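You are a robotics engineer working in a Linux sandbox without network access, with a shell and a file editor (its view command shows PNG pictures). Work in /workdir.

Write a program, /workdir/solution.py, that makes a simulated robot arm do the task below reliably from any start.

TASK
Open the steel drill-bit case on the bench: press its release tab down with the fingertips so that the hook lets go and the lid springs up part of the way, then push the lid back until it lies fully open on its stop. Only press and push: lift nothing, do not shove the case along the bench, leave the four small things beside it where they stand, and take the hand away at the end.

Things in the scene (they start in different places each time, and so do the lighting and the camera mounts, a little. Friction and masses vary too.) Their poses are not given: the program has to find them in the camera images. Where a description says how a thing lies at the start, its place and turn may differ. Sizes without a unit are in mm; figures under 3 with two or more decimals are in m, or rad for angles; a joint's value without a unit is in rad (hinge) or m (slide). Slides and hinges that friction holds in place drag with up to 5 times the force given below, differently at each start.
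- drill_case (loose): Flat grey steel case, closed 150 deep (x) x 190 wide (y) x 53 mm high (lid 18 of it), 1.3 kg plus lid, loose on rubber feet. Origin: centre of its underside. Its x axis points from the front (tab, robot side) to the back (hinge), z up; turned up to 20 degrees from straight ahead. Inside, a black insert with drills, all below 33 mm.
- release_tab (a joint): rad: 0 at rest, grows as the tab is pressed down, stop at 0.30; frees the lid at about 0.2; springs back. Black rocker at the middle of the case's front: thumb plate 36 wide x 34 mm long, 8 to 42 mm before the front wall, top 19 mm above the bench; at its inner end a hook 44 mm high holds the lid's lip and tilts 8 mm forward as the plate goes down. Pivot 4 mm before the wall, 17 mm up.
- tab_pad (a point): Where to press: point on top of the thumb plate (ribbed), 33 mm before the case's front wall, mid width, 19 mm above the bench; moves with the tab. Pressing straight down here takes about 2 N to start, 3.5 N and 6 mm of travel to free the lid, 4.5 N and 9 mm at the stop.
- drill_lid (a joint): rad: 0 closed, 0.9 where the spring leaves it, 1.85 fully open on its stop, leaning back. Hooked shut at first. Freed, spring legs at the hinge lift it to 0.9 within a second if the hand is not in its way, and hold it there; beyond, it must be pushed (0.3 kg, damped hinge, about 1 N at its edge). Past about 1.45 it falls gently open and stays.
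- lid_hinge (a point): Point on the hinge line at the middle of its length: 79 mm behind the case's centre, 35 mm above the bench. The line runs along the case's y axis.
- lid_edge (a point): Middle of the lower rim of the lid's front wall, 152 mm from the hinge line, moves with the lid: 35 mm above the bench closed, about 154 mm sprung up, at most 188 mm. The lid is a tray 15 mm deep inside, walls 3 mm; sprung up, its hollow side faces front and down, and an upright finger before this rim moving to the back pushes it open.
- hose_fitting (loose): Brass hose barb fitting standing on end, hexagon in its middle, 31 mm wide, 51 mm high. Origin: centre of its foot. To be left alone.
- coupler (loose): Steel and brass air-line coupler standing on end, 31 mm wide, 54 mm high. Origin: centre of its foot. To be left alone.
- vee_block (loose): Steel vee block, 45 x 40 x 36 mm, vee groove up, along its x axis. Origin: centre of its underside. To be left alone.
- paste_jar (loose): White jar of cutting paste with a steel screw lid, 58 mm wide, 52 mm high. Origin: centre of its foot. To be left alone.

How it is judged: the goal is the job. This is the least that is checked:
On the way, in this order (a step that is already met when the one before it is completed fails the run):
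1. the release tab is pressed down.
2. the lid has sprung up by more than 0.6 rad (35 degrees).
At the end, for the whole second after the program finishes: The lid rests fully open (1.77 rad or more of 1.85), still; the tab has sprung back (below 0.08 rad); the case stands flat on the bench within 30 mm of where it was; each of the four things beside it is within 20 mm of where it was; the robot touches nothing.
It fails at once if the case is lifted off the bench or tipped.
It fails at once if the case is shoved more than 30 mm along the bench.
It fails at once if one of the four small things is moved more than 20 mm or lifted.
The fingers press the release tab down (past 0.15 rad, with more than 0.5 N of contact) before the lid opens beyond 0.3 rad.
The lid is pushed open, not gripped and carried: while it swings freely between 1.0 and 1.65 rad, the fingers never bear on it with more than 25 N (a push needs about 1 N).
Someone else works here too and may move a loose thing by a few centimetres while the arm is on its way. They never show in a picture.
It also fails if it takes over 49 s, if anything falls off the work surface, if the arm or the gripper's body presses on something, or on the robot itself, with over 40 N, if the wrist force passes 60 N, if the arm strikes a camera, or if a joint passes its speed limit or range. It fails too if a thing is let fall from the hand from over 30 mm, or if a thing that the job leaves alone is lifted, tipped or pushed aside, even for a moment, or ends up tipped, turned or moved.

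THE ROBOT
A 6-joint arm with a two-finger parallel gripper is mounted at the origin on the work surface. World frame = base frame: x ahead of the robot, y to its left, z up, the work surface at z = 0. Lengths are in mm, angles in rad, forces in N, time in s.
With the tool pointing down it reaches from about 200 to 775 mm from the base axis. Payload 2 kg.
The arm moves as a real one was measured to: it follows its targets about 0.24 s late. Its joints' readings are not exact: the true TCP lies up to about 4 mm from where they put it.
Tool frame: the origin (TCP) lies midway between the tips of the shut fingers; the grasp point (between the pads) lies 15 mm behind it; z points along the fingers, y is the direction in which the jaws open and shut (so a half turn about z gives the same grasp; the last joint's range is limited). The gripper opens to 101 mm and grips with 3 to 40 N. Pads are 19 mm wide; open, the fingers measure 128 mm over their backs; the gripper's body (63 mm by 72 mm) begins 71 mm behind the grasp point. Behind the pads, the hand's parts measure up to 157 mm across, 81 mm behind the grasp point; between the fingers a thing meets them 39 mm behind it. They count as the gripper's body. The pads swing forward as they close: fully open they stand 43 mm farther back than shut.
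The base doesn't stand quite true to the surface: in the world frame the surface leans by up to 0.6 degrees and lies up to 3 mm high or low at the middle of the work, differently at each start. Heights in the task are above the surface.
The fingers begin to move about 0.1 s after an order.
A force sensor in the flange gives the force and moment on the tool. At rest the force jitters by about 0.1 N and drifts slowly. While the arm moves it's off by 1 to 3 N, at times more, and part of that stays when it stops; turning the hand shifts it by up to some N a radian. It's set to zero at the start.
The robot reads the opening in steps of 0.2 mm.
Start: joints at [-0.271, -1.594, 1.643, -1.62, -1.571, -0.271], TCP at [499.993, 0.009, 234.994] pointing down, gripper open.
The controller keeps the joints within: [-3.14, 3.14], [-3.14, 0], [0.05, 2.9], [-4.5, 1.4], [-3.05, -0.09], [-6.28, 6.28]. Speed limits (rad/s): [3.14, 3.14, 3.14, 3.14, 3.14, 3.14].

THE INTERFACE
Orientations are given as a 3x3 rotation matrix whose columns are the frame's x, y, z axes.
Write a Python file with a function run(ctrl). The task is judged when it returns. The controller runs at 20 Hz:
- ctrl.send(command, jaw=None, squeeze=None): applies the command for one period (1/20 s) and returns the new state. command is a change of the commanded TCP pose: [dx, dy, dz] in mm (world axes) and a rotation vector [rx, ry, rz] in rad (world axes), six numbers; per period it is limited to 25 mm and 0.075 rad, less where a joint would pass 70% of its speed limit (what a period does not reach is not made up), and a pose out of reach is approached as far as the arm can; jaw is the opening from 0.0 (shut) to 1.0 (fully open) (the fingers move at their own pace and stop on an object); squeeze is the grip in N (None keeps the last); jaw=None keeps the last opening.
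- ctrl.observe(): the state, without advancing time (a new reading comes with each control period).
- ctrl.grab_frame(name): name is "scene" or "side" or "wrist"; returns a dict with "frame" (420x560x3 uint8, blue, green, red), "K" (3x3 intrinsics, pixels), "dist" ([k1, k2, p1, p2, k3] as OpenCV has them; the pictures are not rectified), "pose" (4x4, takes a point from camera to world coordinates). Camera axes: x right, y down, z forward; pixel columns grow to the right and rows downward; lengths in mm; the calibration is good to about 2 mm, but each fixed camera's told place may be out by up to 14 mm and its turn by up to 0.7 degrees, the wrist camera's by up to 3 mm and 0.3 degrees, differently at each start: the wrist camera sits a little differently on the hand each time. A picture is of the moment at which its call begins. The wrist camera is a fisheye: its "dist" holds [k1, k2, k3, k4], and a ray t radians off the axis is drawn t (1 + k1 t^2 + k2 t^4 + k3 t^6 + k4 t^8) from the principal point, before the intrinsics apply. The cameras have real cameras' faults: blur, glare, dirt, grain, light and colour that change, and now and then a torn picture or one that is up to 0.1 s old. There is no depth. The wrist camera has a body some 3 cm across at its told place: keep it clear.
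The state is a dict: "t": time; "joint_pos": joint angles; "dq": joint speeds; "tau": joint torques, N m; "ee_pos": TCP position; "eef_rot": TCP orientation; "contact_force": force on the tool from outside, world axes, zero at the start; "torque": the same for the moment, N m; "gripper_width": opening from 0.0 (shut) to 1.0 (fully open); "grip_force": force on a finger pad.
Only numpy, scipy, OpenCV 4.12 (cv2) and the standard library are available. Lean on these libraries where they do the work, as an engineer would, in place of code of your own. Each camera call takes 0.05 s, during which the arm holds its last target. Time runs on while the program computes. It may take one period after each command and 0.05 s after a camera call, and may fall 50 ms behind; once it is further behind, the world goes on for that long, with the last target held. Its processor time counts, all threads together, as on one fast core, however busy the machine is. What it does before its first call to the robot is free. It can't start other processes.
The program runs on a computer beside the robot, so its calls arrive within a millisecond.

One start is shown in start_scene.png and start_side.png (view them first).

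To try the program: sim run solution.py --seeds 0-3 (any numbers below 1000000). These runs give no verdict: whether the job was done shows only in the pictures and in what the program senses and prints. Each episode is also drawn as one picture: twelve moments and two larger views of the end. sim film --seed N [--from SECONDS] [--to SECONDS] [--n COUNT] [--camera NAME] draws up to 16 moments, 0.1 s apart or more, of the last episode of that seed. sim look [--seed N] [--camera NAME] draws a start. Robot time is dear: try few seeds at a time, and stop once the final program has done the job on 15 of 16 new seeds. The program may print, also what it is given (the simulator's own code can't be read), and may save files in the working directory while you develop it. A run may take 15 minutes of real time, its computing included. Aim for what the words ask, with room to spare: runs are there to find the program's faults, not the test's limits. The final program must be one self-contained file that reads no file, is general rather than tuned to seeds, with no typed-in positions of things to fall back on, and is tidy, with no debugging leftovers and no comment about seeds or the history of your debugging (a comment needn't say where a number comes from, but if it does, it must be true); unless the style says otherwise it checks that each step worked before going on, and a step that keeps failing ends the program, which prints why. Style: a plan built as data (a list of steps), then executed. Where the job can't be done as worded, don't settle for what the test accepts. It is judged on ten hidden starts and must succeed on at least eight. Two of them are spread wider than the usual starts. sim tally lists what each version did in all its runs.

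View /workdir/start_scene.png

View /workdir/start_side.png

```bash
cd /workdir; ls -la; sim --help; sim run --help; sim look --help; sim film --help; nproc; python3 -c "import cv2,scipy;print(cv2.__version__,scipy.__version__)"
```

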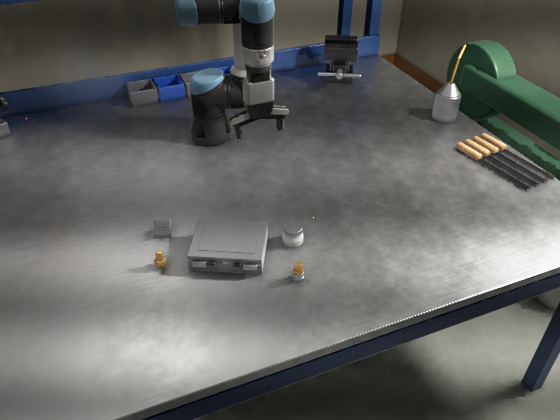

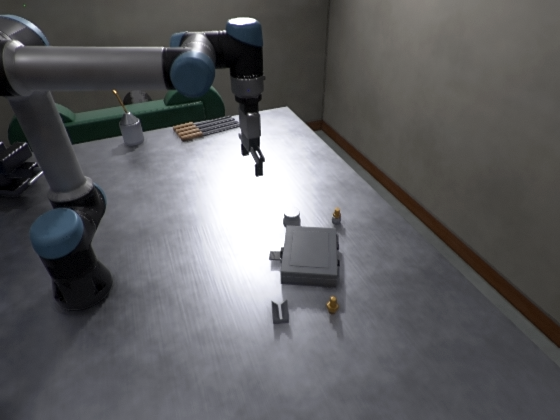

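```text
total 504
drwxr-xr-x  3 agent agent   4096 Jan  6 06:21 .
drwxr-xr-x 23 root  root    4096 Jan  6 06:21 ..
drwxr-xr-x  2 agent agent   4096 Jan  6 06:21 pics
-rw-r--r--  1 agent agent 242817 Jan  1  1970 start_scene.png
-rw-r--r--  1 agent agent 256015 Jan  1  1970 start_side.png
usage: sim [-h] {run,look,film,tally} ...

positional arguments:
  {run,look,film,tally}

options:
  -h, --help            show this help message and exit
usage: sim run [-h] [--seeds SEEDS] [--film] program

positional arguments:
  program

options:
  -h, --help     show this help message and exit
  --seeds SEEDS
  --film
usage: sim look [-h] [--seed SEED] [--camera CAMERA]

options:
  -h, --help       show this help message and exit
  --seed SEED
  --camera CAMERA
usage: sim film [-h] [--seed SEED] [--from START] [--to STOP] [--n N]
                [--camera CAMERA]

options:
  -h, --help       show this help message and exit
  --seed SEED
  --from START
  --to STOP
  --n N
  --camera CAMERA
4
4.12.0 1.16.1
```

```bash
cd /workdir; sim look --seed 0 --camera wrist; sim look --seed 1; sim look --seed 2;  ls pics; sim tally
```

```text
picture: /workdir/pics/look_1.png
picture: /workdir/pics/look_2.png
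picture: /workdir/pics/look_3.png
look_1.png
look_2.png
look_3.png
no runs yet
```

View /workdir/pics/look_1.png

View /workdir/pics/look_2.png

View /workdir/pics/look_3.png

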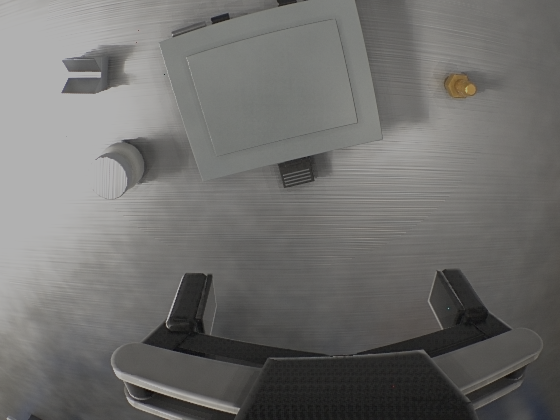

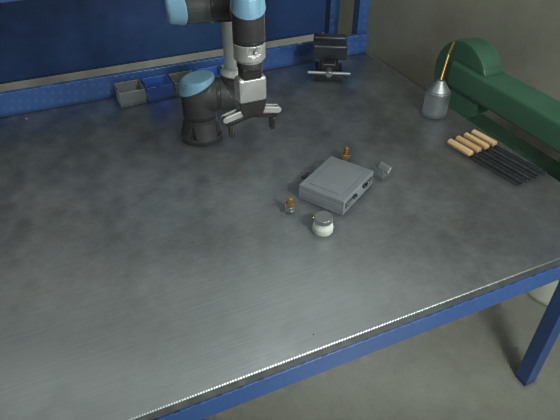

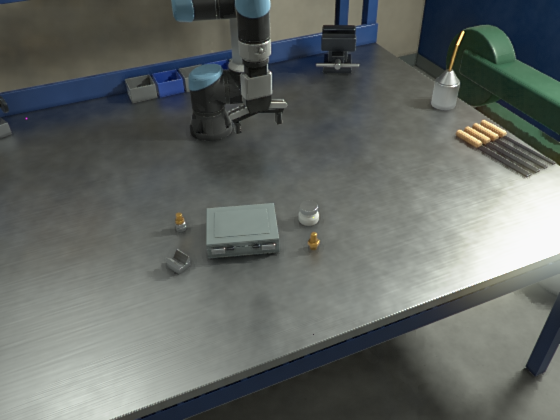

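```bash
cd /workdir; mkdir -p data; cat > collect.py <<'E'
import numpy as np, pickle, time, os
def run(ctrl):
    out=[]
    def snap(names):
        for n in names:
            f=ctrl.grab_frame(n); out.append((n,f,ctrl.observe()))
    def go(p,jaw=None):
        nonlocal cur
        p=np.array(p,float); n=int(np.linalg.norm(p-cur)/12)+1
        for i in range(n): ctrl.send(list((p-cur)/n)+[0,0,0],jaw=jaw)
        cur=p
        for i in range(10): ctrl.send([0]*6)
    s=ctrl.observe(); cur=np.array(s['ee_pos'])
    snap(['scene','side','wrist'])
    go([480,0,340],0.0); snap(['wrist'])
    go([520,0,220]); snap(['wrist','side','scene'])
    k=len(os.listdir('data'))
    pickle.dump(out,open(f'data/c{k}_{int(time.time()*1000)%100000}.pkl','wb'))
    np.set_printoptions(precision=3,suppress=True)
    for n,f,s in out[:3]: print(n,f['K'],f['dist'],f['pose'])
    print(s)
E
sim run collect.py --seeds 0-3; ls data pics
```

```text
seed 0: ran (3.65 s)
  peaks (forces smoothed over 0.04 s; joint_speed as a share of its limit): {'wrist_N': 1.04, 'joint_speed': 0.18}
  printed:
    scene [[535.127   0.    278.66 ]
     [  0.    534.753 213.887]
     [  0.      0.      1.   ]] [0. 0. 0. 0. 0.] [[   0.395    0.584   -0.709 1630.358]
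     [   0.918   -0.241    0.314 -429.989]
     [   0.012   -0.775   -0.632 1007.903]
     [   0.       0.       0.       1.   ]]
    side [[376.801   0.    274.906]
     [  0.    376.74  213.963]
     [  0.      0.      1.   ]] [-0.05   0.052 -0.     0.001 -0.015] [[   0.933   -0.221    0.284  251.527]
     [  -0.36    -0.568    0.74  -846.666]
     [  -0.002   -0.793   -0.61   766.165]
     [   0.       0.       0.       1.   ]]
    wrist [[366.887   0.    279.5  ]
     [  0.    366.625 209.5  ]
     [  0.      0.      1.   ]] [-0.012  0.     0.     0.   ] [[  0.     -0.902  -0.432 600.688]
     [ -1.     -0.      0.     20.284]
     [ -0.      0.432  -0.902 407.157]
     [  0.      0.      0.      1.   ]]
    {'t': 0.15, 'joint_pos': array([-0.271, -1.594,  1.643, -1.62 , -1.571, -0.271]), 'dq': array([-0.001,  0.002,  0.001, -0.001, -0.001, -0.001]), 'tau': array([ -0.104, -21.653, -22.508,  -2.391,   0.033,   0.053]), 'ee_pos': array([499.993,   0.011, 234.994]), 'eef_rot': array([[ 1., -0.,  0.],
           [-0., -1., -0.],
           [ 0.,  0., -1.]]), 'contact_force': array([-0.044,  0.136, -0.088]), 'torque': array([ 0.005,  0.   , -0.001]), 'grip_force': 0.0, 'gripper_width': 0.9994444444444445}
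seed 1: ran (3.65 s)
  peaks (forces smoothed over 0.04 s; joint_speed as a share of its limit): {'wrist_N': 1.04, 'joint_speed': 0.18}
  printed:
    scene [[535.127   0.    278.66 ]
     [  0.    534.753 213.887]
     [  0.      0.      1.   ]] [0. 0. 0. 0. 0.] [[   0.409    0.564   -0.717 1644.358]
     [   0.912   -0.246    0.327 -442.925]
     [   0.008   -0.788   -0.615  953.259]
     [   0.       0.       0.       1.   ]]
    side [[376.801   0.    274.906]
     [  0.    376.74  213.963]
     [  0.      0.      1.   ]] [-0.05   0.052 -0.     0.001 -0.015] [[   0.923   -0.263    0.279  257.688]
     [  -0.383   -0.572    0.726 -828.46 ]
     [  -0.032   -0.777   -0.629  786.71 ]
     [   0.       0.       0.       1.   ]]
    wrist [[366.887   0.    279.5  ]
     [  0.    366.625 209.5  ]
     [  0.      0.      1.   ]] [-0.012  0.     0.     0.   ] [[  0.     -0.902  -0.432 600.689]
     [ -1.     -0.      0.     20.288]
     [ -0.      0.432  -0.902 407.158]
     [  0.      0.      0.      1.   ]]
    {'t': 0.15, 'joint_pos': array([-0.271, -1.594,  1.643, -1.62 , -1.571, -0.271]), 'dq': array([ 0.   ,  0.003,  0.001,  0.   , -0.001,  0.002]), 'tau': array([ -0.058, -21.42 , -22.517,  -2.427,   0.002,   0.01 ]), 'ee_pos': array([499.993,   0.005, 234.994]), 'eef_rot': array([[ 1., -0.,  0.],
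           [-0., -1., -0.],
           [ 0.,  0., -1.]]), 'contact_force': array([ 0.134, -0.031,  0.041]), 'torque': array([ 0.011, -0.005, -0.002]), 'grip_force': 0.0, 'gripper_width': 0.9994444444444445}
seed 2: ran (3.65 s)
  peaks (forces smoothed over 0.04 s; joint_speed as a share of its limit): {'wrist_N': 1.04, 'joint_speed': 0.18}
  printed:
    scene [[535.127   0.    278.66 ]
     [  0.    534.753 213.887]
     [  0.      0.      1.   ]] [0. 0. 0. 0. 0.] [[   0.393    0.581   -0.713 1645.187]
     [   0.92    -0.252    0.301 -418.603]
     [  -0.005   -0.774   -0.634  983.982]
     [   0.       0.       0.       1.   ]]
    side [[376.801   0.    274.906]
     [  0.    376.74  213.963]
     [  0.      0.      1.   ]] [-0.05   0.052 -0.     0.001 -0.015] [[   0.925   -0.23     0.302  248.261]
     [  -0.379   -0.586    0.716 -825.603]
     [   0.012   -0.777   -0.63   799.752]
     [   0.       0.       0.       1.   ]]
    wrist [[366.887   0.    279.5  ]
     [  0.    366.625 209.5  ]
     [  0.      0.      1.   ]] [-0.012  0.     0.     0.   ] [[  0.     -0.902  -0.432 600.687]
     [ -1.     -0.      0.     20.295]
     [ -0.      0.432  -0.902 407.157]
     [  0.      0.      0.      1.   ]]
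    {'t': 0.15, 'joint_pos': array([-0.271, -1.594,  1.643, -1.62 , -1.571, -0.271]), 'dq': array([-0.002, -0.001, -0.003,  0.002, -0.001,  0.   ]), 'tau': array([ -0.175, -21.782, -22.502,  -2.459,  -0.016,  -0.008]), 'ee_pos': array([499.993,   0.005, 234.994]), 'eef_rot': array([[ 1., -0.,  0.],
           [-0., -1., -0.],
           [ 0.,  0., -1.]]), 'contact_force': array([-0.106,  0.031,  0.027]), 'torque': array([-0.003,  0.006,  0.007]), 'grip_force': 0.0, 'gripper_width': 0.9994444444444445}
seed 3: ran (3.65 s)
  peaks (forces smoothed over 0.04 s; joint_speed as a share of its limit): {'wrist_N': 1.04, 'joint_speed': 0.18}
  printed:
    scene [[535.127   0.    278.66 ]
     [  0.    534.753 213.887]
     [  0.      0.      1.   ]] [0. 0. 0. 0. 0.] [[   0.39     0.594   -0.704 1638.912]
     [   0.921   -0.252    0.298 -428.256]
     [  -0.001   -0.764   -0.645  994.557]
     [   0.       0.       0.       1.   ]]
    side [[376.801   0.    274.906]
     [  0.    376.74  213.963]
     [  0.      0.      1.   ]] [-0.05   0.052 -0.     0.001 -0.015] [[   0.926   -0.217    0.31   223.135]
     [  -0.378   -0.579    0.723 -813.076]
     [   0.022   -0.786   -0.618  764.496]
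     [   0.       0.       0.       1.   ]]
    wrist [[366.887   0.    279.5  ]
     [  0.    366.625 209.5  ]
     [  0.      0.      1.   ]] [-0.012  0.     0.     0.   ] [[  0.     -0.902  -0.432 600.689]
     [ -1.     -0.      0.     20.288]
     [ -0.      0.432  -0.902 407.158]
     [  0.      0.      0.      1.   ]]
    {'t': 0.15, 'joint_pos': array([-0.271, -1.594,  1.643, -1.62 , -1.571, -0.271]), 'dq': array([-0.001, -0.002,  0.002,  0.   , -0.001, -0.001]), 'tau': array([ -0.005, -22.129, -22.471,  -2.349,   0.001,  -0.001]), 'ee_pos': array([499.993,   0.011, 234.994]), 'eef_rot': array([[ 1., -0.,  0.],
           [-0., -1., -0.],
           [ 0.,  0., -1.]]), 'contact_force': array([ 0.048, -0.089, -0.163]), 'torque': array([ 0.005, -0.004,  0.003]), 'grip_force': 0.0, 'gripper_width': 0.9994444444444445}
seed 0 drawn, picture: /workdir/pics/film_4_0.png
seed 1 drawn, picture: /workdir/pics/film_4_1.png
seed 2 drawn, picture: /workdir/pics/film_4_2.png
seed 3 drawn, picture: /workdir/pics/film_4_3.png
4 run
data:
c0_82589.pkl
c1_82876.pkl
c2_83551.pkl
c3_84021.pkl

pics:
film_4_0.png
film_4_1.png
film_4_2.png
film_4_3.png
look_1.png
look_2.png
look_3.png
```

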